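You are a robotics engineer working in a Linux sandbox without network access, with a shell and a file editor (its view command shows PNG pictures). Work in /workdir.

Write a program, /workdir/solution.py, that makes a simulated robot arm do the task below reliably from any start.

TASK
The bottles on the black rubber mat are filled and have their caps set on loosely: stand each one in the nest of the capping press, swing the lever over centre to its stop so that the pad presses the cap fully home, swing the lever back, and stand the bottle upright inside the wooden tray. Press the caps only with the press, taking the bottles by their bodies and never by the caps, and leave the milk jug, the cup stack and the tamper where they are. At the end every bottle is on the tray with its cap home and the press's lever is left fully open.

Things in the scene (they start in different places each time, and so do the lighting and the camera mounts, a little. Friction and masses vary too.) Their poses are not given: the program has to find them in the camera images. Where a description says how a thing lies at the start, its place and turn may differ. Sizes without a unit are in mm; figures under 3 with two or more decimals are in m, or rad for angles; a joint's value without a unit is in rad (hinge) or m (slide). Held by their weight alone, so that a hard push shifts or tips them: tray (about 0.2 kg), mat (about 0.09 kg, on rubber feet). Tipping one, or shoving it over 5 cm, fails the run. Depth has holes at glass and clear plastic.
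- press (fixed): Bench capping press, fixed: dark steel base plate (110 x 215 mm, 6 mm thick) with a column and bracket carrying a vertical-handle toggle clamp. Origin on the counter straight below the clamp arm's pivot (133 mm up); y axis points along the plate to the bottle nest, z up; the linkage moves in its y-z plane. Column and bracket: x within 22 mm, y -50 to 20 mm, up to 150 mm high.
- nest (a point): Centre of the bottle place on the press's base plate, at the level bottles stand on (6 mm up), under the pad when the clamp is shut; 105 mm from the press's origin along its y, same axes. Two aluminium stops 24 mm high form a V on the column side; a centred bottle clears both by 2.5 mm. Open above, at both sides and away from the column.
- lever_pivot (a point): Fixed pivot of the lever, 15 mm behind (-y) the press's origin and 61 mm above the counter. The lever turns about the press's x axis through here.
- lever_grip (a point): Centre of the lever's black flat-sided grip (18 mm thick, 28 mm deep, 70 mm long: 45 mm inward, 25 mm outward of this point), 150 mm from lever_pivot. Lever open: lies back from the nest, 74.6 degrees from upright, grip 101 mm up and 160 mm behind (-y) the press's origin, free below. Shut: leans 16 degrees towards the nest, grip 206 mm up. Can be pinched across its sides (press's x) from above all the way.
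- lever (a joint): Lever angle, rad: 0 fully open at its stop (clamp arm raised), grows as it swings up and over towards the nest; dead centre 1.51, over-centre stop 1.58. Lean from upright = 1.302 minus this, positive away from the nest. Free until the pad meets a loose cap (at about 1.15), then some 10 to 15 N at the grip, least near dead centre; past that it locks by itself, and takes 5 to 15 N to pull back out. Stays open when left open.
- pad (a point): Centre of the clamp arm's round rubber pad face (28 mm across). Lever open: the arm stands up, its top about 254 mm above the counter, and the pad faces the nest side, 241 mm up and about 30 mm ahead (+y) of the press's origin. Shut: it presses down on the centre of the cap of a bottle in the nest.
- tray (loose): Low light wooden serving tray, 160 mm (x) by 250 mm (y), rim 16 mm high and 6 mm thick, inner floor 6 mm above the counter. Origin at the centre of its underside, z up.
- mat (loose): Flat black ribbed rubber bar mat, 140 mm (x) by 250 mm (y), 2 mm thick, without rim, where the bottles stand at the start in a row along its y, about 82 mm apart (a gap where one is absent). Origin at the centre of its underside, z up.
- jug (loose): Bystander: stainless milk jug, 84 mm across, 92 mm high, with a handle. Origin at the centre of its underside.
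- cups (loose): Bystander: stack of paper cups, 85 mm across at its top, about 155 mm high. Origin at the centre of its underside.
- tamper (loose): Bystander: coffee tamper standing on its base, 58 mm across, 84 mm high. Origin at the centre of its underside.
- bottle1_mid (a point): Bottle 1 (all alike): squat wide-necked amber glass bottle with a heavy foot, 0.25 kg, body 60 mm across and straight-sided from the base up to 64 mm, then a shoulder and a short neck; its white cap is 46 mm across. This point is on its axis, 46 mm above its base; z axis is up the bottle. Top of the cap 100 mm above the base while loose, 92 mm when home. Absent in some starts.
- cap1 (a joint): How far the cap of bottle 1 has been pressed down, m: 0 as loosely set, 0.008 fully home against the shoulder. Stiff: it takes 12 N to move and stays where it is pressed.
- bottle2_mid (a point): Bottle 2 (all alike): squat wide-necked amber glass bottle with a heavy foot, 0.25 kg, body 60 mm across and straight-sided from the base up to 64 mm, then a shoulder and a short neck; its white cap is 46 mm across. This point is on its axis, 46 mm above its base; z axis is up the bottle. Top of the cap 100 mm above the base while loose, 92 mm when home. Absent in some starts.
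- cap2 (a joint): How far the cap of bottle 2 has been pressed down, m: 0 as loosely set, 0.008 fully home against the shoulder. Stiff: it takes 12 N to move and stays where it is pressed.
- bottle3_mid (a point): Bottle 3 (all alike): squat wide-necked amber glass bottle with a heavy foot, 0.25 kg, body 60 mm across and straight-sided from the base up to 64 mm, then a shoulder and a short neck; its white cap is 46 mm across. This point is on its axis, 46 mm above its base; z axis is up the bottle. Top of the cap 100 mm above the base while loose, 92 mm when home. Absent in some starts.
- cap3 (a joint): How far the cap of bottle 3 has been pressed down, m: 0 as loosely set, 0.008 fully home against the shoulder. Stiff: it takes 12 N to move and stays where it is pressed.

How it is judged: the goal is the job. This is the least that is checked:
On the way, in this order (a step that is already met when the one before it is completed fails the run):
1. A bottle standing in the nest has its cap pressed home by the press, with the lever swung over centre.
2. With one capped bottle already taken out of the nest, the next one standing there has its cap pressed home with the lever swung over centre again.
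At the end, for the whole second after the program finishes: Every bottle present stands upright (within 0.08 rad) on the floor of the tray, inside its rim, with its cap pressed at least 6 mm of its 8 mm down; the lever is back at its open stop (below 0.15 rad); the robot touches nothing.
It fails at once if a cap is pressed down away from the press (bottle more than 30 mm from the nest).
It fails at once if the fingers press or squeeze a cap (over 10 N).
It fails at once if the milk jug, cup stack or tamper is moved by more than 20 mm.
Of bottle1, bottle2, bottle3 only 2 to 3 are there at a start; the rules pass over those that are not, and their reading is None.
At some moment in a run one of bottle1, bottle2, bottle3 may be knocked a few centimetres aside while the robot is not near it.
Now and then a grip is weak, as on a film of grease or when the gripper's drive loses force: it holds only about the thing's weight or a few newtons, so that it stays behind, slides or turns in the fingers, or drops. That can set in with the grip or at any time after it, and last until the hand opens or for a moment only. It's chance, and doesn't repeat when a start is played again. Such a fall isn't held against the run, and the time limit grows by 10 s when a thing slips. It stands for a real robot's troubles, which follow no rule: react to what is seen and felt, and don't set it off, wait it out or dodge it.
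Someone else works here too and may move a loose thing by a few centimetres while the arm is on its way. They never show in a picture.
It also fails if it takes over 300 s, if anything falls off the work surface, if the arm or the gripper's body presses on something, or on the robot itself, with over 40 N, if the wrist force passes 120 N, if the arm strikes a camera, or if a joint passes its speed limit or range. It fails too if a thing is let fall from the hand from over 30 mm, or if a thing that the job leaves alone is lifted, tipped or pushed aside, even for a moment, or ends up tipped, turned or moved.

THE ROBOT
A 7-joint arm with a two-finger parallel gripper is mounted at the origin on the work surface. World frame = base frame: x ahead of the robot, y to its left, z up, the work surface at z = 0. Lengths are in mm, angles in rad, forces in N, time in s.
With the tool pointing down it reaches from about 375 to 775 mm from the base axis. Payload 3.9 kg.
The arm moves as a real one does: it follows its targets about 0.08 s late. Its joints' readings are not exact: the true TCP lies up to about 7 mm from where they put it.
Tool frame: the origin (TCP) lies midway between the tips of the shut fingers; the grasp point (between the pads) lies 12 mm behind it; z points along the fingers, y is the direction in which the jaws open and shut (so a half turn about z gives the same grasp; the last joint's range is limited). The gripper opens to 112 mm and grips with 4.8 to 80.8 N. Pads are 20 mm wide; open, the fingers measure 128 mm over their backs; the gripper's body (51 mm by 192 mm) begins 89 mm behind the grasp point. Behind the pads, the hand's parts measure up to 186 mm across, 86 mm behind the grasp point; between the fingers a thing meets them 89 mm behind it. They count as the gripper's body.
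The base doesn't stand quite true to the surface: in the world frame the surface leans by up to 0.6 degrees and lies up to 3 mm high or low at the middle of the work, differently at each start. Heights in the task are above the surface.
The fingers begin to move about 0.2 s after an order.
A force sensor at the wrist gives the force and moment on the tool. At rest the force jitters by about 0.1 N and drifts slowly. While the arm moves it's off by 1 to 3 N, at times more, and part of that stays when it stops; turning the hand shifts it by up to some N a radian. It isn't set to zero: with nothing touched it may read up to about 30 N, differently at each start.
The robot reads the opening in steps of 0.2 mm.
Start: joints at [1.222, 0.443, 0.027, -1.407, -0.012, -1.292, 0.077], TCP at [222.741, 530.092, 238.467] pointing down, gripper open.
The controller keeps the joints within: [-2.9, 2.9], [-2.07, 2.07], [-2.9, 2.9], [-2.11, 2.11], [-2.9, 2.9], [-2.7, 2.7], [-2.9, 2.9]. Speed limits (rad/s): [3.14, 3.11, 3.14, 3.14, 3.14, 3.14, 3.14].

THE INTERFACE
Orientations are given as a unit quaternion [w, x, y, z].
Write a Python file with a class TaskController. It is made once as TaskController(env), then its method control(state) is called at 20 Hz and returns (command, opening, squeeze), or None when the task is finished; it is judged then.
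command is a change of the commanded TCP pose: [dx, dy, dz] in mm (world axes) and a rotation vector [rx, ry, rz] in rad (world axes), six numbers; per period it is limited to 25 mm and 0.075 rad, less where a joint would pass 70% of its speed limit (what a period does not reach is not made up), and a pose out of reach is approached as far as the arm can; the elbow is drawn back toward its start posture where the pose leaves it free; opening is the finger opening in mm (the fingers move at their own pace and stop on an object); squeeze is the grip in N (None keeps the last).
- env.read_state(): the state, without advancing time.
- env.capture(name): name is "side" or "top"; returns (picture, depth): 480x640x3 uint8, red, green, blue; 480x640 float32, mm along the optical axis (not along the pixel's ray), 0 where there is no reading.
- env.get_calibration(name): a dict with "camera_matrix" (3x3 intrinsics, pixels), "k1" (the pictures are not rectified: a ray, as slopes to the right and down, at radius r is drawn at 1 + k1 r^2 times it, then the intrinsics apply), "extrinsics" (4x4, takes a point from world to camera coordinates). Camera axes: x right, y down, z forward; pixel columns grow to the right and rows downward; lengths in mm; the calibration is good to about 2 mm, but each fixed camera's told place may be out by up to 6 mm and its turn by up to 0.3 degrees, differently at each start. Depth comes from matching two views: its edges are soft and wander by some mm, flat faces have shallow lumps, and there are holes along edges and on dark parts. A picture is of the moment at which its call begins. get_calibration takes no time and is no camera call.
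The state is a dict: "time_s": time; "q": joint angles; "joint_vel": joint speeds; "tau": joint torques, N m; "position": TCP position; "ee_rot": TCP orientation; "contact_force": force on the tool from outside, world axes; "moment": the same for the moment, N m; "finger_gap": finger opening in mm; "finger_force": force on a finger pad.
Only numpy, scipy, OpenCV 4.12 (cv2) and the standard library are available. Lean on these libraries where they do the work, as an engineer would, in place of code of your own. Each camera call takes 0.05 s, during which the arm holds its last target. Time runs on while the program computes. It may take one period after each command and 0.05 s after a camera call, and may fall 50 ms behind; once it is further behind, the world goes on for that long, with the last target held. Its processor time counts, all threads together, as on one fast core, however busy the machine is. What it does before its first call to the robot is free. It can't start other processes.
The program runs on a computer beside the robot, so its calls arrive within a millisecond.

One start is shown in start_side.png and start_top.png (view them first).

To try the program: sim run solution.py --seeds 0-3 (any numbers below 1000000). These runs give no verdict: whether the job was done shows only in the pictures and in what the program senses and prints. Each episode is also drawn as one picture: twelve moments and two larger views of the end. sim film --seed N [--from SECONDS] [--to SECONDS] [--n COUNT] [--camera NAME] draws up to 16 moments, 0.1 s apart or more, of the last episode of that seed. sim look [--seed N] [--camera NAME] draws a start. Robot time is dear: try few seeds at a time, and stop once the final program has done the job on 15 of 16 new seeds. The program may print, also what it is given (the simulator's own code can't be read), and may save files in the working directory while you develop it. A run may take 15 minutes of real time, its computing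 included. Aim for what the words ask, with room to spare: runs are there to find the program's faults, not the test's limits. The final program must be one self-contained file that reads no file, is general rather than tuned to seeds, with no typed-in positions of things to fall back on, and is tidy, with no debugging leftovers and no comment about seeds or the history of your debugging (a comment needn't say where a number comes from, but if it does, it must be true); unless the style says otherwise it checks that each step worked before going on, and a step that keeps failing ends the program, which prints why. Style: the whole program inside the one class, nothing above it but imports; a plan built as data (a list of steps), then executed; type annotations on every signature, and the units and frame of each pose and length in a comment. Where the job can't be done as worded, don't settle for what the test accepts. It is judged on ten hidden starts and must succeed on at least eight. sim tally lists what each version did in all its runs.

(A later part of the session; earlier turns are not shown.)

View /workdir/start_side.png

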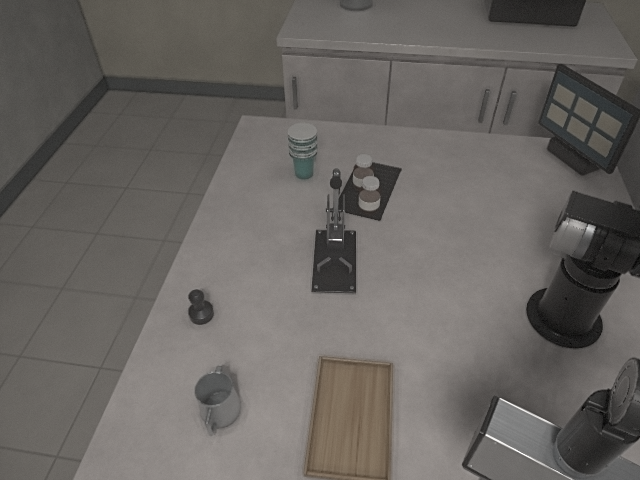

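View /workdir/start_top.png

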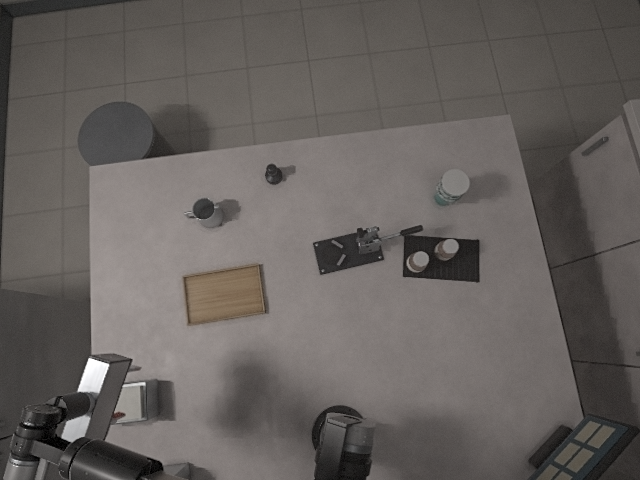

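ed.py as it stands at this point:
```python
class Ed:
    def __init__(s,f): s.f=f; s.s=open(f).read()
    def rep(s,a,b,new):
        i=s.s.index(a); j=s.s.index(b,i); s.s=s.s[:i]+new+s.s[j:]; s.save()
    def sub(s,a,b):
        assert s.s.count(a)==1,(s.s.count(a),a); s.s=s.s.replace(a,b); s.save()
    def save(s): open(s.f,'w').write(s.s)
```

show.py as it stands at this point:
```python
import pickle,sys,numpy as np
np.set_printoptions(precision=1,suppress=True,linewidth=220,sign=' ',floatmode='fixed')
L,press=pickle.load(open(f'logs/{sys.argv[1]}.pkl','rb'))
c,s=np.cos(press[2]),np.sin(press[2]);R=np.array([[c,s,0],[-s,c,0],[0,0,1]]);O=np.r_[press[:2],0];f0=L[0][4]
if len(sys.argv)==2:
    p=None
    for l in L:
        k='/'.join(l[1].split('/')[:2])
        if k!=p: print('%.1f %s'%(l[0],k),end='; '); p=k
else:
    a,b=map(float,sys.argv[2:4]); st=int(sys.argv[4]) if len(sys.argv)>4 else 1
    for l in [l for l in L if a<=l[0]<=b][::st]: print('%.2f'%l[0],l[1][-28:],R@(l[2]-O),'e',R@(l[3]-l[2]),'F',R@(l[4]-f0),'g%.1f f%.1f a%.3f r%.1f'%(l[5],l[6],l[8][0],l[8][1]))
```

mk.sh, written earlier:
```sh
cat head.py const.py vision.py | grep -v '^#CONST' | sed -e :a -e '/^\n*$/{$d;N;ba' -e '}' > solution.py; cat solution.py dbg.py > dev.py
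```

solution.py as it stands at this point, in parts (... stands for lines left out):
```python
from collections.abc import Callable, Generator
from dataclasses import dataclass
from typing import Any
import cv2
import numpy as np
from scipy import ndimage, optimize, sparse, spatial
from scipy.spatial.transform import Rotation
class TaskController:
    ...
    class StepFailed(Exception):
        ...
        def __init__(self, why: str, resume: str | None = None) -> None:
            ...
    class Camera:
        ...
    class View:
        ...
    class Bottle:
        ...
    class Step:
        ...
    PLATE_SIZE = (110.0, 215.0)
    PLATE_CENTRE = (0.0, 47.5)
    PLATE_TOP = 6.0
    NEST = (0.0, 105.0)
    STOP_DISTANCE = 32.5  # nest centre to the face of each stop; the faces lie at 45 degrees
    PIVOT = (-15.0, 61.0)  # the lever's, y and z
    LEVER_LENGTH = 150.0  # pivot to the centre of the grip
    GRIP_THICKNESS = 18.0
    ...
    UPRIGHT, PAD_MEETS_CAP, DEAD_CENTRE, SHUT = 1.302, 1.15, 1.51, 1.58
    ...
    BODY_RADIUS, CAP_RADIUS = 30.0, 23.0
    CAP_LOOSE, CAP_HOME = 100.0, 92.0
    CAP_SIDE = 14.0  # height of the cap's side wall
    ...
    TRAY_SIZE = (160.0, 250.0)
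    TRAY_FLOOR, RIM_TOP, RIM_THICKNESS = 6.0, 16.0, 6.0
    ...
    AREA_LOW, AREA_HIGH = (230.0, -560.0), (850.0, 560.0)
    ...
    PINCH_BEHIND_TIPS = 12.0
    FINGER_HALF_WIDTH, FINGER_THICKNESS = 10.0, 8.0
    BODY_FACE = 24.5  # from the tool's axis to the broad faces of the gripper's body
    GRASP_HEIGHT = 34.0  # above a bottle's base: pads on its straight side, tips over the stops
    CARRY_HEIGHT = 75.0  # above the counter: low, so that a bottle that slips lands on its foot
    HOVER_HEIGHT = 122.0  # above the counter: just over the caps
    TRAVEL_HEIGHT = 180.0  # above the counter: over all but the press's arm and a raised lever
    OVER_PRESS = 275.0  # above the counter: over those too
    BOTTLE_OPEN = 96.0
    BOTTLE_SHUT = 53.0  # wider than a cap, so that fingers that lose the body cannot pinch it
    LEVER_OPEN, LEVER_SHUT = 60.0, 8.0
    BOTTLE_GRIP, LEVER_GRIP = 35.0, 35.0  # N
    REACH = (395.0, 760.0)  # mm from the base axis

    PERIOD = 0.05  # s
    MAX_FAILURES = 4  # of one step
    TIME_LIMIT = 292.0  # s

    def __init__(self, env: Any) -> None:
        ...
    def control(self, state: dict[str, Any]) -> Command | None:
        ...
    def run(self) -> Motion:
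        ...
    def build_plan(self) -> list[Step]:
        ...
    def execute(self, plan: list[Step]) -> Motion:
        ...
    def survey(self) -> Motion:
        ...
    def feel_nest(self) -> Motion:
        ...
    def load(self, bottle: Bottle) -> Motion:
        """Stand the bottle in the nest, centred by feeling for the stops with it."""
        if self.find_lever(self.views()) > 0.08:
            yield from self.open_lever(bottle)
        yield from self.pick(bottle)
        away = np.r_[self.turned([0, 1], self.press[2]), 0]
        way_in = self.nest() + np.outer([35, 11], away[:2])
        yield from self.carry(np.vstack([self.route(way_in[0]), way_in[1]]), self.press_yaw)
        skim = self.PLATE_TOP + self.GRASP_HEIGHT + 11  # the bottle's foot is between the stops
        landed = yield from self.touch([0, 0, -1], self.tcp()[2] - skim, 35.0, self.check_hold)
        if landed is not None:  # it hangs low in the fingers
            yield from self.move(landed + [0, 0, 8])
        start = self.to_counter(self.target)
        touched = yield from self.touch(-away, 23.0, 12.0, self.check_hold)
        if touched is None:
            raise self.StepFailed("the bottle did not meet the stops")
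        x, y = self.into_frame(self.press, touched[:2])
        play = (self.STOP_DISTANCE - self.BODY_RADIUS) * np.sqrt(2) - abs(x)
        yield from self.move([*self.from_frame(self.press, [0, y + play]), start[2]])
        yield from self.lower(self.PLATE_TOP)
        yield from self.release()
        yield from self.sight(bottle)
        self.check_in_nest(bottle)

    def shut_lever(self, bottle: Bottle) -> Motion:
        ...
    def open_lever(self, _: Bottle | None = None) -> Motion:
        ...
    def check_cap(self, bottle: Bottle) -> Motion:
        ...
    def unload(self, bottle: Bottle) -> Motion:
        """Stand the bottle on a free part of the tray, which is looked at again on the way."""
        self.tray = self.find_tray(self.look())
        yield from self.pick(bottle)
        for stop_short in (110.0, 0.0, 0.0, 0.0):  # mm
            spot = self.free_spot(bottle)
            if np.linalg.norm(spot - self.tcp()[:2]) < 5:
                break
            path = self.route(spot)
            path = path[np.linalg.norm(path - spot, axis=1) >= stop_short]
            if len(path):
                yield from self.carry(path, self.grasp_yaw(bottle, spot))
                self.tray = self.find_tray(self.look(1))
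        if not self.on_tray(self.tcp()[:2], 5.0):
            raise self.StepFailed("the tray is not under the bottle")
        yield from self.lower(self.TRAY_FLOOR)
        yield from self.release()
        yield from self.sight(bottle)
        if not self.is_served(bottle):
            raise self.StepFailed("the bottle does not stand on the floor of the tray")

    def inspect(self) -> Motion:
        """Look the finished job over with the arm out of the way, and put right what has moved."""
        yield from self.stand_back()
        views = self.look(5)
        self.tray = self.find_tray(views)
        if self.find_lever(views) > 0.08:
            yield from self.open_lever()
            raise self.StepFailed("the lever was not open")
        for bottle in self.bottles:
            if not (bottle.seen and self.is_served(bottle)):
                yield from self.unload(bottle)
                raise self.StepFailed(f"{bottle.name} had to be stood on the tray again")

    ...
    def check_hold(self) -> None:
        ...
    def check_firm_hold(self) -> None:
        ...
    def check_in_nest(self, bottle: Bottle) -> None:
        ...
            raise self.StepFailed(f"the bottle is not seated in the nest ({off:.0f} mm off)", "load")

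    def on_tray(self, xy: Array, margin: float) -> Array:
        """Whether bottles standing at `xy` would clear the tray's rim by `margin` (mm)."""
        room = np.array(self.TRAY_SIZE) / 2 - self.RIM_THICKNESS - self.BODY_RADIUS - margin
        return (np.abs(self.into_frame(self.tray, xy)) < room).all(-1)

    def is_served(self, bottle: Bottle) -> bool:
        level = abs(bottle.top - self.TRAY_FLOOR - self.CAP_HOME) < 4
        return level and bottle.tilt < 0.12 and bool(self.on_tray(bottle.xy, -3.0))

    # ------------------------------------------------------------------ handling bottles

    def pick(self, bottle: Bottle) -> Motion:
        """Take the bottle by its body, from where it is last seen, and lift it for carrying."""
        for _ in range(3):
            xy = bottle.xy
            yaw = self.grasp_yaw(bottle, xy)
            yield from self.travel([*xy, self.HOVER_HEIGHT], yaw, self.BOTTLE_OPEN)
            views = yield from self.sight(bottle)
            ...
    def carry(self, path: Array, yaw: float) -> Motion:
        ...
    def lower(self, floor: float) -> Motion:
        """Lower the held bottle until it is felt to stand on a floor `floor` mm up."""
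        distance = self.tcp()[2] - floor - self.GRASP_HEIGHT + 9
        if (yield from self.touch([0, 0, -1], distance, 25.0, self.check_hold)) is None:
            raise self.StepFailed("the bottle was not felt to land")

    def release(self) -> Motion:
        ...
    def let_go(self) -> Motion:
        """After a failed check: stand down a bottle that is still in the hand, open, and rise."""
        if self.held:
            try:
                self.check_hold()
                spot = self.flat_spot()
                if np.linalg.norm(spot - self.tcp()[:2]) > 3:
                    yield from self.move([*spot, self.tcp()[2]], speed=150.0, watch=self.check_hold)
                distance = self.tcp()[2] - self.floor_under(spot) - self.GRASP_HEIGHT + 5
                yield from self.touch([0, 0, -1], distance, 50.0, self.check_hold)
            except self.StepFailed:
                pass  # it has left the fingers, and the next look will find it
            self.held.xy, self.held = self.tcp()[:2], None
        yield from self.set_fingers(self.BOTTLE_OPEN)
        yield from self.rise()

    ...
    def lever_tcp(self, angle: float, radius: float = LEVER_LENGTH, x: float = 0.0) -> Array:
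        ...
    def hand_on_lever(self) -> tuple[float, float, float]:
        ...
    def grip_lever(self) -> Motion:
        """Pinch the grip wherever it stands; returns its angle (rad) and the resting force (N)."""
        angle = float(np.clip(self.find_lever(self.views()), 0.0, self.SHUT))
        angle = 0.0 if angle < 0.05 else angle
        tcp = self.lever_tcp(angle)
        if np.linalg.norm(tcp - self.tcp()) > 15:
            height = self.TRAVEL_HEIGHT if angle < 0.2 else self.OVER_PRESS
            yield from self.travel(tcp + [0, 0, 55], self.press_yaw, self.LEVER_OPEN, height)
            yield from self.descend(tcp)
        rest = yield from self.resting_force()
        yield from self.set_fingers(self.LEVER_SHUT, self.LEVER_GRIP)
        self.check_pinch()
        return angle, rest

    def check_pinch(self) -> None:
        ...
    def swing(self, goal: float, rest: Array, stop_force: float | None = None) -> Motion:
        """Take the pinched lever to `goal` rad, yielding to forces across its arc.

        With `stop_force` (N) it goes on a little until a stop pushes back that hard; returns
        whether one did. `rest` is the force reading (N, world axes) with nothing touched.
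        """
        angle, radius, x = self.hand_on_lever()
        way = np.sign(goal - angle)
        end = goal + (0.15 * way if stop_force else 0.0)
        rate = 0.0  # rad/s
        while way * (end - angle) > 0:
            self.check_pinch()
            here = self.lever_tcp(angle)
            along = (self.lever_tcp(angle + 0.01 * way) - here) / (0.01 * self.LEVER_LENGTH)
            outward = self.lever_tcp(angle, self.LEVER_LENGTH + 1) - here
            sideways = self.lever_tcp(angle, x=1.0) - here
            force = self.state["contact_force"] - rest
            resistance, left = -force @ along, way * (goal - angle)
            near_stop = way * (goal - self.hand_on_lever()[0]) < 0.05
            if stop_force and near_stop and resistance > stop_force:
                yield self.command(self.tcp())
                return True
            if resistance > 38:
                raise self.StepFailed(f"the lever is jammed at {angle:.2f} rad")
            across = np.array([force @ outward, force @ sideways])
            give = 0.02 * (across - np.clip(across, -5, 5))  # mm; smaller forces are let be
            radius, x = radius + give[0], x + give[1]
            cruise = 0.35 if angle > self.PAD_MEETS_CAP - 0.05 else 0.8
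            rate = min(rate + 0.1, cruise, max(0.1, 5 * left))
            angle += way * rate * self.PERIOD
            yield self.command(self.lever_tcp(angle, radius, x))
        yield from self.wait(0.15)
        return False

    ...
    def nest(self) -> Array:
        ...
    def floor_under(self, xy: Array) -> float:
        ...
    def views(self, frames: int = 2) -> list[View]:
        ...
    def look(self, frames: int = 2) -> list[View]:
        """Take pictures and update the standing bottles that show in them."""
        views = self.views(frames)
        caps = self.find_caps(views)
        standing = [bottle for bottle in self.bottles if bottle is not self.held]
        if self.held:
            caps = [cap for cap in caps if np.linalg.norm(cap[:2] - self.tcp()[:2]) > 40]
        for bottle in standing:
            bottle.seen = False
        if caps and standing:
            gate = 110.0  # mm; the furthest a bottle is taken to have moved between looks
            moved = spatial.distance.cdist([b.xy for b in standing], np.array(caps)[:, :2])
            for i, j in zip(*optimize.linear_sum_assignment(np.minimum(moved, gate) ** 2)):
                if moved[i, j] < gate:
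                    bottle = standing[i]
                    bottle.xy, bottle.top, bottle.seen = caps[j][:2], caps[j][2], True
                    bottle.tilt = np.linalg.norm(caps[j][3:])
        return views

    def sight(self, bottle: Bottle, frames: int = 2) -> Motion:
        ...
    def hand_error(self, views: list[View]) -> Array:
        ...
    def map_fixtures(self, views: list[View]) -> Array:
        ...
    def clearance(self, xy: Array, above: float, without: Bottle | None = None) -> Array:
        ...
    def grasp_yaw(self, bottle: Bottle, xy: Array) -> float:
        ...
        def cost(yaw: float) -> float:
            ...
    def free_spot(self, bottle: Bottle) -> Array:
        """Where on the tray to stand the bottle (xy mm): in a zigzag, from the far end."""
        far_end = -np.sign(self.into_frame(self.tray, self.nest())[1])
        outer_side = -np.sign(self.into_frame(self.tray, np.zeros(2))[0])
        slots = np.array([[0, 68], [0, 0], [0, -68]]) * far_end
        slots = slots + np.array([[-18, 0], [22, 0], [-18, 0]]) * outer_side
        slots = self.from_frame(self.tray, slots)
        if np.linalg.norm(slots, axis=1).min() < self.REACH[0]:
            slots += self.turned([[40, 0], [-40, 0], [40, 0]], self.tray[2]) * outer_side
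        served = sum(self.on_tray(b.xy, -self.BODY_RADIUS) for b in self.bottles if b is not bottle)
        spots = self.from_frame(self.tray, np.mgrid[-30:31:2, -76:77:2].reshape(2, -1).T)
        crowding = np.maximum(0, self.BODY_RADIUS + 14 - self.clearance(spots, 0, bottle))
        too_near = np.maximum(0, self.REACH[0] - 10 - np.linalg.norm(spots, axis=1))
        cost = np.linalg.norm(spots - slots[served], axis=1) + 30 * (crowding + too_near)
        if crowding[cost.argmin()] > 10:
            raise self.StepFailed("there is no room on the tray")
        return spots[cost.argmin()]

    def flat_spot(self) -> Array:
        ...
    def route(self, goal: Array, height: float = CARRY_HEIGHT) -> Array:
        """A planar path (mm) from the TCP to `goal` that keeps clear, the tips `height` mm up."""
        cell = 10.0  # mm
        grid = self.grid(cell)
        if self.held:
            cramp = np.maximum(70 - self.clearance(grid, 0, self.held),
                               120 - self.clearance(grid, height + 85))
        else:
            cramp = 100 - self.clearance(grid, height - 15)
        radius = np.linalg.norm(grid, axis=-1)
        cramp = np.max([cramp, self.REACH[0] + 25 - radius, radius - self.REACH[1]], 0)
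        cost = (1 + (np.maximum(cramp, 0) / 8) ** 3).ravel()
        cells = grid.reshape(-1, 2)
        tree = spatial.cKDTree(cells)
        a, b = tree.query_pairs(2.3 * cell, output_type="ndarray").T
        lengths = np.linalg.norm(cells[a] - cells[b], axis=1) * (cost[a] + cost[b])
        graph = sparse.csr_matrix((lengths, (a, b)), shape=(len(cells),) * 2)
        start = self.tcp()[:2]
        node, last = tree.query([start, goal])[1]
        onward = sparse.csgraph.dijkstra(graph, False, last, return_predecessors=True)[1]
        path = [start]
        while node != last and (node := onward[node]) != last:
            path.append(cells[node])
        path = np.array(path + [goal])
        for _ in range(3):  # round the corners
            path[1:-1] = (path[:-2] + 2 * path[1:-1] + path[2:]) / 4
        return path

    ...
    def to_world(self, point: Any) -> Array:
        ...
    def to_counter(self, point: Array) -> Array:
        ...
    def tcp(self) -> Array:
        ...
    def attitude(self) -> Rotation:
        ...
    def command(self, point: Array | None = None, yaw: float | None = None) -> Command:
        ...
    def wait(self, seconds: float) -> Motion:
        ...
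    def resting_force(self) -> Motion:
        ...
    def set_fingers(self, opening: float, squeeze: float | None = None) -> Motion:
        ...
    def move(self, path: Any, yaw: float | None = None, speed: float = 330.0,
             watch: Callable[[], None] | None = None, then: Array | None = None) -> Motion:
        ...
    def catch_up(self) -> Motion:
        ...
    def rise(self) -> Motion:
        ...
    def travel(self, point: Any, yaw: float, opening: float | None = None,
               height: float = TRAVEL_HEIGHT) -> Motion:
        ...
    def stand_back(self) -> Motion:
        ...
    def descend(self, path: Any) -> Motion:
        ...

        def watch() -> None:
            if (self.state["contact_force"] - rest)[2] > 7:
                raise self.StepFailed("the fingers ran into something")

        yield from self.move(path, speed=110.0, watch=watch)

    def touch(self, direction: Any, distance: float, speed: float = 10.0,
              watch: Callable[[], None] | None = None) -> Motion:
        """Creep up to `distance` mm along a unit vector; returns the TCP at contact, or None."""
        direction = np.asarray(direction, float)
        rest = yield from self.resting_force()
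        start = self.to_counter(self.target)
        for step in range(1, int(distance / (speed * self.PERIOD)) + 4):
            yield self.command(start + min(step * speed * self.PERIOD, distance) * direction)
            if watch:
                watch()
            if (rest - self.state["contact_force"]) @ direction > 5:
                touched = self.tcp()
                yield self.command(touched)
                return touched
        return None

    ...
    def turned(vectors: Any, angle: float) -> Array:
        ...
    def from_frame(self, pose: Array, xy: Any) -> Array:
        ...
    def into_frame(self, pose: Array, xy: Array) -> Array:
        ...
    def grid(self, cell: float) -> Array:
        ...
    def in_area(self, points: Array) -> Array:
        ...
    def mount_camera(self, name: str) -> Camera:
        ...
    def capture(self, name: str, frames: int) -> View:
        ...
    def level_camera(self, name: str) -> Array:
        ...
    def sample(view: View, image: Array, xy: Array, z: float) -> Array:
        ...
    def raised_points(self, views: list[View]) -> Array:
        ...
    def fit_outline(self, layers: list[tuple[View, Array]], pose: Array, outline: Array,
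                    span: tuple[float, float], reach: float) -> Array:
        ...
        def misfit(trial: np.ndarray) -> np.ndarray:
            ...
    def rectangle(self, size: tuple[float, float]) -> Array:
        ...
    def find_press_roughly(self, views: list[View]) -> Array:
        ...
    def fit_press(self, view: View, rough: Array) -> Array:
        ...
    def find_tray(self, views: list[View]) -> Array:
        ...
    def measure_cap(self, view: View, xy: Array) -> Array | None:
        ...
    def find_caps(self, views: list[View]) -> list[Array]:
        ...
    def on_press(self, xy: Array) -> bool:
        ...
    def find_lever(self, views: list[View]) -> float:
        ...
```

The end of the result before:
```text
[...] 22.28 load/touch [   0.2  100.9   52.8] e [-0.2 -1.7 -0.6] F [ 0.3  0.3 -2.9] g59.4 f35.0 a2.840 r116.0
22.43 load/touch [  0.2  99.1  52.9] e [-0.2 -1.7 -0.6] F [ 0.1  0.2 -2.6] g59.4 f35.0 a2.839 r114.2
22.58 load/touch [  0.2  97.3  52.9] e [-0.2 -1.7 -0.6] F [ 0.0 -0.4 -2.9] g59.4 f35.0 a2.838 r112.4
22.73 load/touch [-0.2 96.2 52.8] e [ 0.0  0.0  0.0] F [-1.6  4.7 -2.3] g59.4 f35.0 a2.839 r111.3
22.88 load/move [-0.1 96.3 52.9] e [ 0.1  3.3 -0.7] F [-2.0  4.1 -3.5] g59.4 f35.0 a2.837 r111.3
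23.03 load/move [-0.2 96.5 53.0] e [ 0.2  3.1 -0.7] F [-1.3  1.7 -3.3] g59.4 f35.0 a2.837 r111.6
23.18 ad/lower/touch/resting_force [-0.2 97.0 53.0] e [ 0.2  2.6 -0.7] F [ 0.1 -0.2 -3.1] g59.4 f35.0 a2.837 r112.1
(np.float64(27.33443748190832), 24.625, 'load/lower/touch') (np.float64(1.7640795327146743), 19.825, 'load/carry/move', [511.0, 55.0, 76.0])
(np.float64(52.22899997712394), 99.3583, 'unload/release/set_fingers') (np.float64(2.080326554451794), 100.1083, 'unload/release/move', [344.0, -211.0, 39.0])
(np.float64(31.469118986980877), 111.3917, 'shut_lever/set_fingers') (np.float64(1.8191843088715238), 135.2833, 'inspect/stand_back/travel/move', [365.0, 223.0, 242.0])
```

```bash
cd /workdir; python3 - <<'E'
from ed import Ed
c=Ed('const.py')
c.s=c.s[:c.s.index("    def touch(")]+'''    def touch(self, direction: Any, distance: float, brisk: float = 0.0,
              watch: Callable[[], None] | None = None) -> Motion:
        """Feel along a unit vector for up to `distance` mm, creeping after the first `brisk` mm.

        Returns the TCP (mm) at contact, or None.
        """
        direction = np.asarray(direction, float)
        rest = yield from self.resting_force()
        start, gone = self.to_counter(self.target), 0.0
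        while gone < distance + 2:  # the last periods let the arm catch up
            gone += (40.0 if gone < brisk else 12.0) * self.PERIOD
            yield self.command(start + min(gone, distance) * direction)
            if watch:
                watch()
            if (rest - self.state["contact_force"]) @ direction > 5:
                touched = self.tcp()
                yield self.command(touched)
                return touched
        return None

'''; c.save()
c.sub("        landed = yield from self.touch([0, 0, -1], self.tcp()[2] - skim, 35.0, self.check_hold)","        drop = self.tcp()[2] - skim\n        landed = yield from self.touch([0, 0, -1], drop, drop, self.check_hold)")
c.sub("self.touch(-away, 23.0, 12.0, self.check_hold)","self.touch(-away, 23.0, watch=self.check_hold)")
c.sub('''        distance = self.tcp()[2] - floor - self.GRASP_HEIGHT + 9
        if (yield from self.touch([0, 0, -1], distance, 25.0, self.check_hold)) is None:''','''        drop = self.tcp()[2] - floor - self.GRASP_HEIGHT
        if (yield from self.touch([0, 0, -1], drop + 10, drop - 5, self.check_hold)) is None:''')
c.sub('''                distance = self.tcp()[2] - self.floor_under(spot) - self.GRASP_HEIGHT + 5
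                yield from self.touch([0, 0, -1], distance, 50.0, self.check_hold)''','''                drop = self.tcp()[2] - self.floor_under(spot) - self.GRASP_HEIGHT
                yield from self.touch([0, 0, -1], drop + 4, drop, self.check_hold)''')
c.sub('''            near_stop = way * (goal - self.hand_on_lever()[0]) < 0.05
            if stop_force and near_stop and resistance > stop_force:
                yield self.command(self.tcp())''','''            reached = self.hand_on_lever()[0]
            if stop_force and way * (goal - reached) < 0.05 and resistance > stop_force:
                yield self.command(self.lever_tcp(reached, radius, x))''')
c.sub('''            yield from self.descend(tcp)
''','''            yield from self.descend(tcp)
        else:
            yield from self.move(tcp)
''')
c.sub("if np.linalg.norm(tcp - self.tcp()) > 15:","if np.linalg.norm(tcp - self.tcp()) > 20:")
c.sub("REACH = (395.0, 760.0)  # mm from the base axis","REACH = (408.0, 760.0)  # mm from the base axis, with the elbow clear of its limit")
c.sub("self.REACH[0] - 10 - np","self.REACH[0] - np")
c.sub("self.REACH[0] + 25 - radius","self.REACH[0] + 15 - radius")
E
sh mk.sh; time sim run dev.py --seeds 4,7,8,9
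```

```text
seed 4: ran (147.93 s, 2.08 s of it while the program computed)
  peaks (forces smoothed over 0.04 s; joint_speed as a share of its limit): {'wrist_N': 16.64, 'joint_speed': 0.37}
  printed:
    Done: 3 bottles capped and on the tray, lever open.
    log 9 offset [7.7 5.5 5.9] press [653.1  37.9  19.5] maxq [122.2  91.6  19.5 177.5  15.4 154.1 237. ]
    final [(array([-15.1,  68.1]), 98.9, 0.021), (array([18.7, -0.5]), 98.9, 0.027), (array([-21.3, -69.6]), 98.6, 0.018)]
    T@0[490.7 369.4  -0.7] H[-0.6  1.6] L0.01 H[ 0.5 -1.6] rel[-0.2  3.2]z37 N[-1.4 -1.6]106 L0.01 N[-1.5 -1.7]106 L1.60 L1.60 L0.02 CAP98.5
     H[-0.3  0.9] T@52[ 5.1  0.5 -2.7] rel[-34.  332.8]z40 L0.03 H[ 0.3 -0.7] rel[-0.1  2.7]z36 N[-1.4 -1.7]106 L0.01 N[-1.3 -1.1]107 L1.59 L1.60 L0.01 CAP98.9
     H[-0.2  0.4] rel[-25.  255.7]z40 L0.02 H[ 0.3 -0.8] rel[-0.1  0.9]z36 N[-1.4 -1.4]106 L0.02 N[-1.4 -1.6]106 L1.59 L1.60 L0.01 CAP98.0
     H[-0.1  0.3] rel[-86.5 205.1]z39 L0.02
seed 7: ran (191.34 s, 2.19 s of it while the program computed)
  peaks (forces smoothed over 0.04 s; joint_speed as a share of its limit): {'wrist_N': 28.83, 'joint_speed': 0.3}; upsets: ['bottle2 knocked at 33.3 s']
  printed:
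    57.3 s, unload (bottle 1): the bottle does not stand on the floor of the tray
    65.4 s, unload (bottle 1): the bottle does not stand on the floor of the tray
    74.0 s, unload (bottle 1): the bottle does not stand on the floor of the tray
    144.4 s, load (bottle 3): the bottle did not meet the stops
    Done: 3 bottles capped and on the tray, lever open.
    log 10 offset [5.1 5.9 6.1] press [558.9  58.4  -4.2] maxq [122.5  86.1  24.5 200.3  10.9 132.  241.6]
    final [(array([-12.9,  68.1]), 97.6, 0.1), (array([24.2, -3.1]), 99.1, 0.021), (array([-15.5, -70.7]), 99.4, 0.054)]
    T@0[339.2 417.6  -1.9] H[0.2 2.1] L0.01 H[0.1 0.7] rel[0.4 3.5]z37 N[0.1 1.1]107 L0.01 N[-0.   1.7]108 L1.58 L1.57 L0.02 MOVED2@46[-52.6 -26.6] CAP99.8
     H[-0.  -0.3] rel[-266.2  305.4]z41 MOVED1@57[ 3.4 -4.2] H[-0.1 -1.4] rel[-263.3  303.3]z40 H[-0.1 -1.3] rel[-266.4  305.9]z40 H[-0.1 -1.5] rel[-263.4  306.6]z40 L0.01 H[-0.5  1.8] rel[0.4 3.5]z36 N[0.2 1.3]106 L0.00 N[0.3 1.5]106 L1.57 L1.57 L0.01 CAP99.2
     H[-0.  -0.3] rel[-223.1  238.6]z41 L0.02 H[1.7 3.4] L0.01 MOVED3@148[ 0.2 11.6] H[-0.  -0.4] rel[ 1.5 -0.6]z41 N[ 0.1 -1.4]106 L0.01 N[-0. -1.]106 L1.58 L1.58 L0.01 CAP99.4
     H[-0.  -0.2] rel[-260.4  169.2]z40 L0.02
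seed 8: ran (107.34 s, 0.84 s of it while the program computed)
  peaks (forces smoothed over 0.04 s; joint_speed as a share of its limit): {'wrist_N': 28.76, 'joint_speed': 0.29}; upsets: ['bottle3 knocked at 18.1 s', 'tray was moved 16 mm at 49.6 s']
  printed:
    Done: 2 bottles capped and on the tray, lever open.
    log 8 offset [2.1 6.8 2.9] press [578.4  15.4  -9.3] maxq [122.2  75.4  34.2 200.2  13.6 131.8 205.1]
    final [(array([-19.1, -59.9]), 98.2, 0.051), (array([19.9,  8.9]), 98.7, 0.07)]
    T@0[ 436.6 -290.    -2.3] H[0.8 4.5] L0.01 H[-0.2 -1.2] rel[0.7 2.6]z39 MOVED2@24[ 8.5 82.1] N[0.5 2.2]106 L0.02 N[0.5 2.2]106 L1.60 L1.61 L0.02 CAP98.6
     H[-0.1 -0.5] T@51[ 8.2 14.1 -1.6] T@52[1.6 5.8 1.2] rel[ -93.6 -477.7]z39 L0.01 H[-0.1 -0.9] rel[1.5 0.5]z38 N[-0.   0.1]106 L0.02 N[-0.2  0.1]106 L1.59 L1.60 L0.03 CAP98.6
     T@89[-0.9 -6.8  0.1] H[-0.  -0.2] T@97[ 0.2  6.7 -0.7] rel[ -62.5 -405.8]z39 MOVED2@102[-1.9  4.9] T@105[-1.4 -6.6 -0.3] L0.02
seed 9: ran (109.54 s, 0.99 s of it while the program computed)
  peaks (forces smoothed over 0.04 s; joint_speed as a share of its limit): {'wrist_N': 28.25, 'joint_speed': 0.29}; upsets: ['bottle3 knocked at 43.2 s', 'tray was moved 22 mm at 51.5 s']
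  printed:
    Done: 2 bottles capped and on the tray, lever open.
    log 7 offset [-2.9  2.4  1.9] press [594.4   7.3  -8.5] maxq [122.2  77.3  39.1 202.   14.8 132.6 224.6]
    final [(array([-18.1, -64.4]), 98.2, 0.078), (array([21.1,  3.7]), 98.6, 0.042)]
    T@0[ 393.9 -373.4   -4. ] H[0.5 3. ] L0.00 H[-0.4 -2. ] rel[ 1.3 -0.2]z39 N[ 1.4 -0.3]106 L0.02 N[ 1.6 -0.8]106 L1.58 L1.58 L0.02 MOVED2@43[-70.2  45.9] CAP98.8
     H[-0.1 -0.7] T@53[-17.4 -11.1  -0.7] rel[-171.7 -592.7]z41 MOVED1@57[3.1 5.8] L0.01 H[-0.3 -1.7] rel[0.6 1.5]z39 N[2.  0.9]105 L0.00 N[2.  1.5]106 L1.57 L1.57 L0.01 CAP98.8
     H[-0.1 -0.8] rel[-137.4 -521.1]z40 L0.01
seed 4 drawn, picture: /workdir/pics/film_23_4.png
seed 7 drawn, picture: /workdir/pics/film_23_7.png
seed 8 drawn, picture: /workdir/pics/film_23_8.png
seed 9 drawn, picture: /workdir/pics/film_23_9.png
4 run

real	4m5.484s
user	0m0.021s
sys	0m0.013s
```

```bash
cd /workdir; python3 show.py 10 135.5 145.3 4; sim film --seed 7 --from 143 --to 146 --n 6 --camera side
```

View /workdir/pics/film_23_7.png

```text
135.54 load/pick/move [  22.5 -474.6   70.3] e [-0.1 -0.3  3.8] F [ 0.9 -0.1 -2.1] g59.4 f35.0 a-0.222 r460.1
135.74 load/pick/move [  22.6 -474.6   76.1] e [-0.2 -0.3 -1.1] F [-0.0 -0.1 -2.3] g59.4 f35.0 a-0.210 r460.4
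135.94 load/carry/move [  22.8 -474.7   75.9] e [ 1.1  2.6 -0.9] F [-0.3 -0.2 -2.7] g59.4 f35.0 a-0.210 r460.5
136.14 load/carry/move [  25.5 -471.6   76.5] e [ 7.4 16.5 -1.5] F [-1.0 -1.2 -3.2] g59.4 f35.0 a-0.209 r457.4
136.34 load/carry/move [  37.3 -445.6   76.4] e [ 8.6 17.5 -1.4] F [-0.1 -0.6 -2.4] g59.4 f35.0 a-0.205 r431.4
136.54 load/carry/move [  51.1 -415.6   75.9] e [ 6.4 15.2 -0.9] F [ 0.2  0.5 -2.6] g59.4 f35.0 a-0.202 r401.5
136.74 load/carry/move [  62.2 -387.7   75.7] e [ 5.0 15.6 -0.7] F [-0.3  0.4 -2.7] g59.4 f35.0 a-0.197 r373.7
136.94 load/carry/move [  70.5 -359.2   75.5] e [ 2.4 16.3 -0.5] F [ 0.2 -0.9 -2.7] g59.4 f35.0 a-0.192 r345.2
137.14 load/carry/move [  73.9 -329.6   75.6] e [-0.2 16.7 -0.6] F [ 0.0 -0.7 -2.7] g59.4 f35.0 a-0.185 r315.7
137.34 load/carry/move [  73.6 -299.5   75.8] e [-0.6 16.5 -0.8] F [-0.6 -1.0 -1.6] g59.4 f35.0 a-0.175 r285.8
137.54 load/carry/move [  73.8 -269.7   75.9] e [ 1.7 16.5 -0.9] F [-0.3  0.4 -2.4] g59.4 f35.0 a-0.163 r256.1
137.74 load/carry/move [  78.1 -241.2   75.9] e [ 5.0 16.8 -0.9] F [-0.6 -1.2 -2.1] g59.4 f35.0 a-0.150 r227.8
137.94 load/carry/move [  87.5 -211.5   77.7] e [ 6.1 15.2 -2.7] F [-0.4 -1.2 -1.5] g59.4 f35.0 a-0.124 r198.6
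138.14 load/carry/move [  99.4 -183.9   78.3] e [ 5.6 15.4 -3.3] F [-1.2 -0.3 -2.4] g59.4 f35.0 a-0.097 r171.4
138.34 load/carry/move [ 110.2 -156.2   76.1] e [ 6.1 15.4 -1.1] F [ 0.3 -0.4 -3.2] g59.4 f35.0 a-0.079 r143.8
138.54 load/carry/move [ 121.1 -128.3   75.6] e [ 5.3 15.8 -0.6] F [-0.0 -1.2 -3.4] g59.4 f35.0 a-0.038 r116.4
138.74 load/carry/move [130.1 -99.8  75.5] e [ 3.0 16.3 -0.5] F [ 1.4  0.3 -2.8] g59.4 f35.0 a0.034 r88.9
138.94 load/carry/move [134.5 -70.3  75.4] e [ 0.1 16.7 -0.4] F [ 1.0  0.5 -3.0] g59.4 f35.0 a0.177 r61.3
139.14 load/carry/move [134.3 -40.4  75.6] e [-1.2 16.7 -0.6] F [-0.3  0.0 -2.4] g59.4 f35.0 a0.541 r36.8
139.34 load/carry/move [132.4 -10.4  75.8] e [-1.4 16.6 -0.8] F [-0.6 -0.8 -2.4] g59.4 f35.0 a1.471 r27.2
139.54 load/carry/move [ 130.0   19.5   75.7] e [-2.2 16.5 -0.7] F [ 1.2 -0.2 -2.0] g59.4 f35.0 a2.214 r43.6
139.74 load/carry/move [ 125.6   49.0   75.5] e [-5.0 15.8 -0.5] F [-0.7 -0.3 -1.3] g59.4 f35.0 a2.481 r69.3
139.94 load/carry/move [ 115.7   77.0   73.3] e [-8.4 14.5  1.7] F [-1.3  0.4 -2.9] g59.4 f35.0 a2.615 r95.1
140.14 load/carry/move [  99.5  103.4   72.5] e [-10.6  11.4   2.5] F [ 1.2 -0.6 -2.6] g59.4 f35.0 a2.677 r120.7
140.34 load/carry/move [  79.1  124.8   75.0] e [-14.0   7.6  -0.0] F [ 1.3  0.1 -1.9] g59.4 f35.0 a2.689 r142.2
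140.54 load/carry/move [  53.7  139.2   75.5] e [-16.1   4.1  -0.5] F [ 0.0  0.1 -2.1] g59.4 f35.0 a2.702 r156.4
140.74 load/carry/move [  25.3  146.4   75.6] e [-13.8  -5.2  -0.6] F [-0.4  1.1 -2.8] g59.4 f35.0 a2.710 r163.6
140.94 load/carry/move [   3.6  137.9   76.1] e [ -3.3 -13.4  -1.1] F [-0.2  0.3 -2.2] g59.4 f35.0 a2.697 r155.2
141.14 load/carry/move [ -1.3 122.9  76.2] e [ 1.3 -6.9 -1.2] F [ 0.6 -0.9 -2.6] g59.4 f35.0 a2.678 r140.5
141.34 load/carry/move [ -0.1 116.8  75.9] e [ 0.1 -0.8 -0.9] F [-0.2  0.4 -2.7] g59.4 f35.0 a2.672 r134.6
141.54 load/touch [   0.1  115.5   76.0] e [-0.1  0.5 -5.0] F [-0.4 -0.3 -2.4] g59.4 f35.0 a2.669 r133.2
141.74 load/touch [   2.9  114.9   72.6] e [-2.9  1.1 -9.6] F [-0.6 -0.2 -1.9] g59.4 f35.0 a2.693 r132.0
141.94 load/touch [   1.3  114.9   61.5] e [-1.3  1.1 -6.5] F [-0.5 -0.2 -2.2] g59.4 f35.0 a2.777 r130.5
142.14 load/touch [   0.4  116.0   52.5] e [-0.4  0.0 -2.3] F [-0.4  0.2 -2.8] g59.4 f35.0 a2.846 r131.0
142.34 load/touch [ -0.2 116.1  50.2] e [ 0.2 -0.7 -0.1] F [-0.3 -0.1 -2.5] g59.4 f35.0 a2.863 r131.1
142.54 load/touch [   0.1  115.4   50.3] e [-0.1 -2.4 -0.2] F [-0.3  0.0 -2.5] g59.4 f35.0 a2.863 r130.4
142.74 load/touch [ -0.8 113.7  49.6] e [ 0.8 -3.1  0.5] F [-0.4 -0.1 -2.6] g59.4 f35.0 a2.868 r128.7
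142.94 load/touch [ -1.4 112.1  49.0] e [ 1.4 -3.9  1.1] F [-0.3  0.1 -2.6] g59.4 f35.0 a2.873 r127.1
143.14 load/touch [ -1.0 108.0  48.4] e [ 1.0 -2.2  1.7] F [-0.5 -0.1 -2.7] g59.4 f35.0 a2.878 r123.0
143.34 load/touch [ -0.2 105.1  49.8] e [ 0.2 -1.7  0.3] F [ 0.0  0.7 -2.5] g59.4 f35.0 a2.866 r120.1
143.54 load/touch [   0.2  103.1   50.7] e [-0.2 -2.1 -0.6] F [ 0.5  1.1 -1.9] g59.4 f35.0 a2.858 r118.1
143.74 load/touch [   0.2  100.6   50.8] e [-0.2 -2.0 -0.6] F [ 0.0  1.3 -2.1] g59.4 f35.0 a2.858 r115.6
143.94 load/touch [  0.2  98.0  50.8] e [-0.2 -1.8 -0.7] F [ 0.2  1.7 -2.1] g59.4 f35.0 a2.857 r113.0
144.14 load/touch [  0.2  95.6  50.8] e [-0.2 -1.8 -0.7] F [-0.0  1.8 -2.1] g59.4 f35.0 a2.857 r110.6
144.34 load/touch [  0.2  93.8  50.8] e [-0.2 -0.8 -0.7] F [-0.1  3.0 -2.2] g59.4 f35.0 a2.856 r108.8
144.54 let_go/touch [  0.2  93.6  50.8] e [-0.2 -0.6 -2.7] F [-0.1  4.8 -1.9] g59.4 f35.0 a2.856 r108.6
144.74 let_go/touch [  0.4  93.8  49.6] e [-0.4 -0.8 -9.5] F [-5.3  6.1  1.2] g59.4 f35.0 a2.867 r108.8
144.94 let_go/touch [  0.3  94.9  43.7] e [-0.3 -1.9 -7.4] F [-7.0 10.5  2.6] g59.4 f35.0 a2.921 r110.0
145.14 let_go/set_fingers [  0.2  95.1  43.1] e [ 0.1 -0.0 -0.1] F [-2.0  9.0 -2.1] g59.4 f35.0 a2.927 r110.3
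picture: /workdir/pics/part_0_7.png
```

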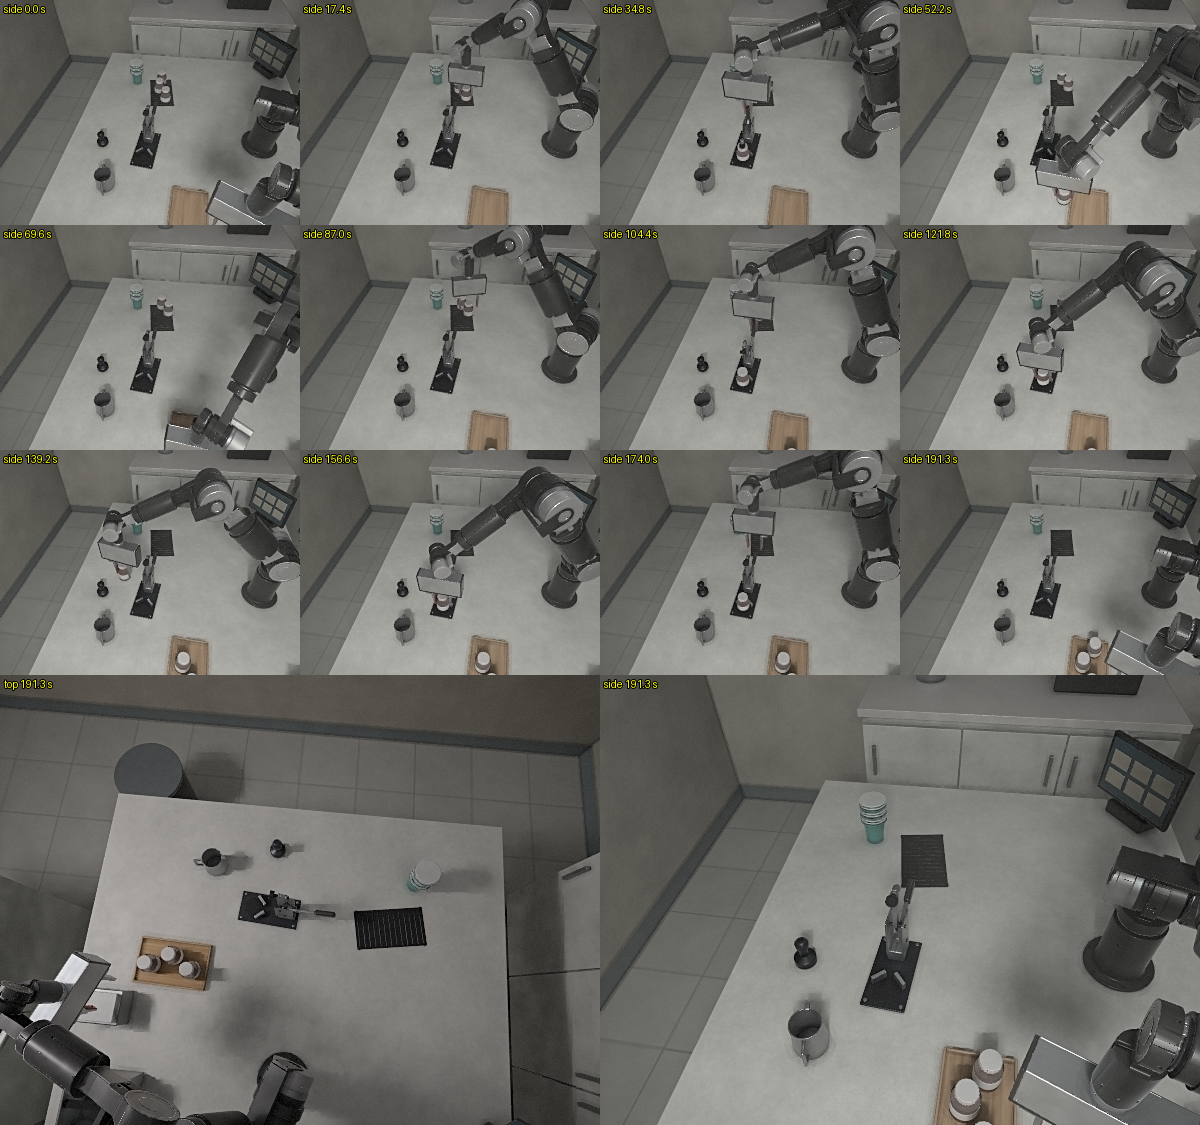

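```bash
cd /workdir; python3 - <<'E'
from ed import Ed
c=Ed('const.py')
c.rep("    def is_served","    # ------------------------------------------------------------------ handling",'''    def is_served(self, bottle: Bottle) -> bool:
        """Whether the bottle is seen upright on the tray's floor with its cap home."""
        # The tilt reading is rough, so it is held tight only where the rim could prop a bottle up.
        upright = bottle.tilt < (0.25 if self.on_tray(bottle.xy, 12.0) else 0.13)
        level = abs(bottle.top - self.TRAY_FLOOR - self.CAP_HOME) < 4.5
        return bottle.seen and upright and level and bool(self.on_tray(bottle.xy, -5.0))

''')
c.sub("if not (bottle.seen and self.is_served(bottle)):","if not self.is_served(bottle):")
c.sub("        yield from self.sight(bottle)\n        if not self.is_served","        yield from self.sight(bottle, frames=4)\n        if not self.is_served")
c.rep("            gate = 110.0","                    bottle = standing[i]",'''            moved = spatial.distance.cdist([b.xy for b in standing], np.array(caps)[:, :2])
            cost = np.minimum(moved, 60.0) + 0.01 * moved  # one far move beats several short ones
            for i, j in zip(*optimize.linear_sum_assignment(cost)):
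                if moved[i, j] < 220:
''')
c.sub("self.touch(-away, 23.0,","self.touch(-away, 21.0,")
c.sub("        cost = (1 + (np.maximum(cramp, 0) / 8) ** 3).ravel()\n","""        beyond_press = radius > np.linalg.norm(self.press[:2])  # the near side is preferred
        cost = (1 + 3 * beyond_press + (np.maximum(cramp, 0) / 8) ** 3).ravel()
""")
E
sh mk.sh; time sim run dev.py --seeds 10-17 | grep -v drawn
```

```text
seed 10: ran (121.32 s, 0.97 s of it while the program computed)
  peaks (forces smoothed over 0.04 s; joint_speed as a share of its limit): {'wrist_N': 26.95, 'joint_speed': 0.36}; upsets: ['bottle1 knocked at 19.7 s']
  printed:
    74.7 s, load (bottle 2): the bottle was not felt to land
    Done: 2 bottles capped and on the tray, lever open.
    log 12 offset [4.1 4.1 4.7] press [675.4 -61.4 -19.5] maxq [122.2  92.6  15.8 174.5  11.2 144.9 185.8]
    final [(array([-16.6,  69. ]), 98.9, 0.051), (array([22.4, -1.4]), 98.3, 0.04)]
    T@0[559.6 355.1  -1.6] H[0.5 1.4] L0.01 H[-0.1 -0.2] rel[1.6 3.9]z37 MOVED1@28[-3.3 -4.4] MOVED2@28[51.6 -3.7] N[ 0.  -1.3]106 L0.01 N[ 0.2 -2. ]105 L1.57 L1.57 L0.00 CAP98.5
     H[0.1 0.3] rel[-288.1  310.1]z39 L0.01 H[-0.1 -0.5] L0.00 H[0.1 0.2] rel[ 1.7 -1. ]z40 N[-0.6 -2. ]105 L0.01 N[-0.5 -2.1]105 L1.57 L1.56 L0.01 CAP97.9
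     H[0.2 0.5] rel[-228.  255.]z39 L0.00
seed 11: ran (164.6 s, 1.5 s of it while the program computed)
  peaks (forces smoothed over 0.04 s; joint_speed as a share of its limit): {'wrist_N': 28.84, 'joint_speed': 0.36}; upsets: ['bottle3 knocked at 25.6 s']
  printed:
    23.9 s, load (bottle 1): the bottle did not meet the stops
    Done: 3 bottles capped and on the tray, lever open.
    log 14 offset [12.2  3.3  1.3] press [ 583.8 -132.1  -35.1] maxq [122.2  82.1  32.7 206.4  13.5 135.7 221.8]
    final [(array([ 23.8, -62. ]), 99.1, 0.048), (array([-17.3,   3.1]), 97.8, 0.044), (array([23.4, 70.5]), 98.7, 0.036)]
    T@0[ 354.7 -238.7    0.3] H[1.3 1.8] L0.01 H[-0.5 -0.7] L0.01 MOVED1@27[3.8 5.6] MOVED3@27[52.2 10.2] H[0.3 0.4] rel[ 2.  -1.1]z41 N[ 0.1 -0.3]106 L0.01 N[ 0.5 -0.6]105 L1.57 L1.56 L0.01 CAP98.3
     H[0.7 0.9] rel[ -68.9 -364.9]z39 MOVED1@67[0.8 7.2] L0.01 H[-0.2 -0.2] rel[ 2.  -1.7]z39 N[ 0.3 -1.4]105 L0.01 N[ 0.4 -1.3]105 L1.57 L1.56 L0.01 CAP98.5
     H[0.8 1.1] rel[-140.7 -333.8]z38 L0.01 H[0.1 0.1] rel[ 2.1 -1.5]z38 N[ 0.7 -0.8]105 L0.01 N[ 0.7 -0.9]105 L1.57 L1.56 L0.01 CAP98.0
     H[0.6 0.8] rel[-147.  -253.9]z38 L0.01
seed 12: ran (167.49 s, 1.74 s of it while the program computed)
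  peaks (forces smoothed over 0.04 s; joint_speed as a share of its limit): {'wrist_N': 29.27, 'joint_speed': 0.34}; upsets: ['bottle1 knocked at 18.8 s']
  printed:
    121.1 s, load (bottle 3): the bottle was not felt to land
    Done: 3 bottles capped and on the tray, lever open.
    log 13 offset [2.2 0.8 4.8] press [648.4  88.2  -8.7] maxq [122.2  88.8  19.5 190.5   9.7 143.3 192.5]
    final [(array([-15.2,  66.1]), 98.4, 0.033), (array([18.8, -3.3]), 98.8, 0.023), (array([-19.7, -69.9]), 98.7, 0.031)]
    T@0[370.7 397.4   0. ] H[0.3 1.7] L0.01 H[-0.1 -1.1] rel[2.7 5.5]z38 MOVED3@28[70.6 10.7] N[1.7 2.3]107 L0.01 N[2.1 1.5]106 L1.57 L1.58 L0.00 CAP99.3
     H[0.  0.3] rel[-348.8  223.4]z40 MOVED1@58[ 4.9 -1.4] L0.01 H[-0.1 -0.8] rel[2.5 4. ]z37 N[2. 2.]107 L0.01 N[2.2 1.8]107 L1.58 L1.57 L0.02 CAP98.9
     H[0.1 0.5] rel[-302.7  160.6]z39 L0.01 H[-0.1 -0.8] L0.00 H[-0.1 -0.4] rel[ 1.8 -0. ]z40 N[-0.7 -1.1]107 L0.00 N[-0.6 -0.9]107 L1.57 L1.58 L0.02 CAP99.3
     H[0.  0.1] rel[-331.1   88.2]z39 L0.00
seed 13: ran (106.22 s, 0.77 s of it while the program computed)
  peaks (forces smoothed over 0.04 s; joint_speed as a share of its limit): {'wrist_N': 31.8, 'joint_speed': 0.32}; upsets: ['tray was moved 32 mm at 2.5 s', 'bottle2 knocked at 53.3 s']
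  printed:
    Done: 2 bottles capped and on the tray, lever open.
    log 11 offset [-0.6  0.6  3.4] press [694.3 -96.3  -9.2] maxq [122.2  92.7  15.2 176.7  10.6 145.1 172.3]
    final [(array([-15. ,  64.4]), 99.1, 0.048), (array([25.3, -3.1]), 98.6, 0.018)]
    T@0[536.7 421.9   2.9] H[0.4 2.1] L0.01 H[-0.5 -1.9] rel[0.3 2.5]z39 N[-0.1 -1.5]107 L0.02 N[-0.1 -0.9]108 L1.57 L1.57 L0.02 CAP99.7
     T@45[-17.5 -27.3   0.2] H[0.1 0.4] MOVED2@54[13.4 70.9] rel[-283.7  414.6]z40 L0.01 H[-0.  -0.3] rel[0.5 4. ]z38 N[0.2 1.7]108 L0.01 N[0.5 0.9]107 L1.58 L1.58 L0.01 CAP99.5
     H[0.  0.2] rel[-229.7  356.5]z40 L0.01
seed 14: ran (128.92 s, 0.82 s of it while the program computed)
  peaks (forces smoothed over 0.04 s; joint_speed as a share of its limit): {'wrist_N': 35.04, 'joint_speed': 0.38}; upsets: ['bottle3 knocked at 52.5 s']
  printed:
    49.0 s, unload (bottle 1): the grip has weakened to 9 N
    78.6 s, load (bottle 2): the bottle did not meet the stops
    Done: 2 bottles capped and on the tray, lever open.
    log 16 offset [ 7.  -1.7  2.5] press [592.7   1.6  20.3] maxq [122.2  84.3  35.4 198.7  22.3 130.6 240.4]
    final [(array([-18.6, -65.2]), 99.0, 0.113), (array([22.7,  2.5]), 99.1, 0.03)]
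    T@0[ 421.2 -398.4   -3.6] H[-0.7  1.8] L0.01 H[ 0.7 -1.8] rel[ 0.7 -0. ]z37 N[0.5 0.1]105 L0.01 N[ 0.5 -0.3]105 L1.58 L1.57 L0.02 CAP98.0
     H[ 0.3 -0.7] H[ 0.5 -1.4] MOVED2@60[-36.   29.2] rel[-344.9 -475.2]z40 MOVED1@64[2.3 4.9] L0.01 H[ 1.  -2.5] L0.01 MOVED2@82[-5.3  9.2] H[ 0.4 -1.1] rel[0.4 0.9]z40 N[ 0.4 -1. ]105 L0.01 N[ 0.4 -1. ]105 L1.57 L1.57 L0.01 CAP97.6
     H[ 0.4 -1.1] rel[-279.6 -430.3]z40 L0.01
seed 15: ran (106.44 s, 0.89 s of it while the program computed)
  peaks (forces smoothed over 0.04 s; joint_speed as a share of its limit): {'wrist_N': 30.97, 'joint_speed': 0.28}; upsets: ['bottle3 knocked at 37.6 s']
  printed:
    Done: 2 bottles capped and on the tray, lever open.
    log 15 offset [ 6.5 -0.5  1.3] press [575.2 -72.6 -21.5] maxq [122.2  76.9  36.8 200.6  14.1 130.6 189.7]
    final [(array([-17.1, -62.7]), 98.8, 0.076), (array([23.7,  4.6]), 98.7, 0.023)]
    T@0[ 368.6 -298.5    3.3] H[1.2 3.1] L0.01 H[-0.2 -0.6] rel[0.8 0.9]z40 N[ 2.3 -0.1]105 L0.01 N[2.1 0. ]105 L1.57 L1.58 L0.01 MOVED2@43[ 70.9 -40. ] CAP96.6
     H[-0.  -0.1] rel[ -96.2 -460.6]z39 MOVED1@56[-0.7  6.5] L0.01 H[0.  0.1] rel[0.8 0.7]z39 N[ 2.3 -0.4]104 L0.01 N[ 2.2 -0.3]104 L1.58 L1.57 L0.01 CAP96.8
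     H[-0.1 -0.1] rel[ -87.5 -382. ]z39 MOVED2@100[-0.7  6.8] L0.01
seed 16: ran (159.99 s, 1.59 s of it while the program computed)
  peaks (forces smoothed over 0.04 s; joint_speed as a share of its limit): {'wrist_N': 28.72, 'joint_speed': 0.37}; upsets: ['tray was moved 20 mm at 2.7 s']
  printed:
    48.3 s, unload (bottle 1): the grip has weakened to 21 N
    53.8 s, unload (bottle 1): the grip has weakened to 13 N
    Done: 3 bottles capped and on the tray, lever open.
    log 18 offset [7.  9.3 6.4] press [682.4 -80.3 -14.5] maxq [122.2  91.8  19.3 204.9  11.2 146.5 224.2]
    final [(array([-18.3,  66.2]), 98.6, 0.058), (array([22.2, -1.2]), 98.4, 0.034), (array([-18.2, -69.1]), 97.4, 0.023)]
    T@0[480.4 187.4   2.2] H[0.5 2. ] L0.01 H[-0.3 -1.4] rel[0.9 3.6]z39 N[-0.1 -0.5]106 L0.01 N[ 0.2 -1.1]106 L1.56 L1.56 L0.01 CAP98.0
     T@44[18.9 -3.9 -0.5] H[0.  0.1] H[0.  0.2] H[-0.2 -0.6] rel[-280.   164.8]z40 L0.01 H[-0.1  0.7] rel[0.9 6.2]z39 N[-0.   1.4]106 L0.01 N[-0.1  1.3]106 L1.56 L1.56 L0.01 CAP98.1
     H[0.1 0.3] rel[-221.6  110.8]z40 L0.01 H[-0.1 -0.7] rel[2.1 1.8]z38 N[0.5 1.4]107 L0.01 N[0.5 1.2]107 L1.56 L1.56 L0.01 CAP98.4
     H[0. 0.] rel[-240.8   34.2]z40 L0.01
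seed 17: ran (108.86 s, 0.71 s of it while the program computed)
  peaks (forces smoothed over 0.04 s; joint_speed as a share of its limit): {'wrist_N': 29.48, 'joint_speed': 0.35}; upsets: ['bottle3 knocked at 44.2 s']
  printed:
    Done: 2 bottles capped and on the tray, lever open.
    log 17 offset [12.  -4.   4.9] press [ 650.7 -160.8  -24.9] maxq [122.2  90.2  32.2 204.5  12.  143.7 202.1]
    final [(array([-18.8, -62.6]), 99.9, 0.06), (array([21.3,  3. ]), 97.8, 0.008)]
    T@0[ 454.7 -257.     1.7] H[1.4 3.1] L0.01 H[-0.4 -1. ] rel[0.9 1.4]z40 N[-1.   2.7]107 L0.01 N[-0.8  2.2]107 L1.58 L1.58 L0.01 MOVED2@45[-69.    1.4] CAP99.3
     H[0.3 0.6] rel[-123.1 -341.3]z39 L0.01 H[-0.4 -0.9] rel[0.9 1.1]z40 N[-1.8  3.4]108 L0.02 N[-1.7  3. ]108 L1.59 L1.58 L0.01 CAP99.9
     H[0.2 0.5] rel[-118.6 -262.7]z39 L0.01
8 run

real	8m15.241s
user	0m0.044s
sys	0m0.008s
```

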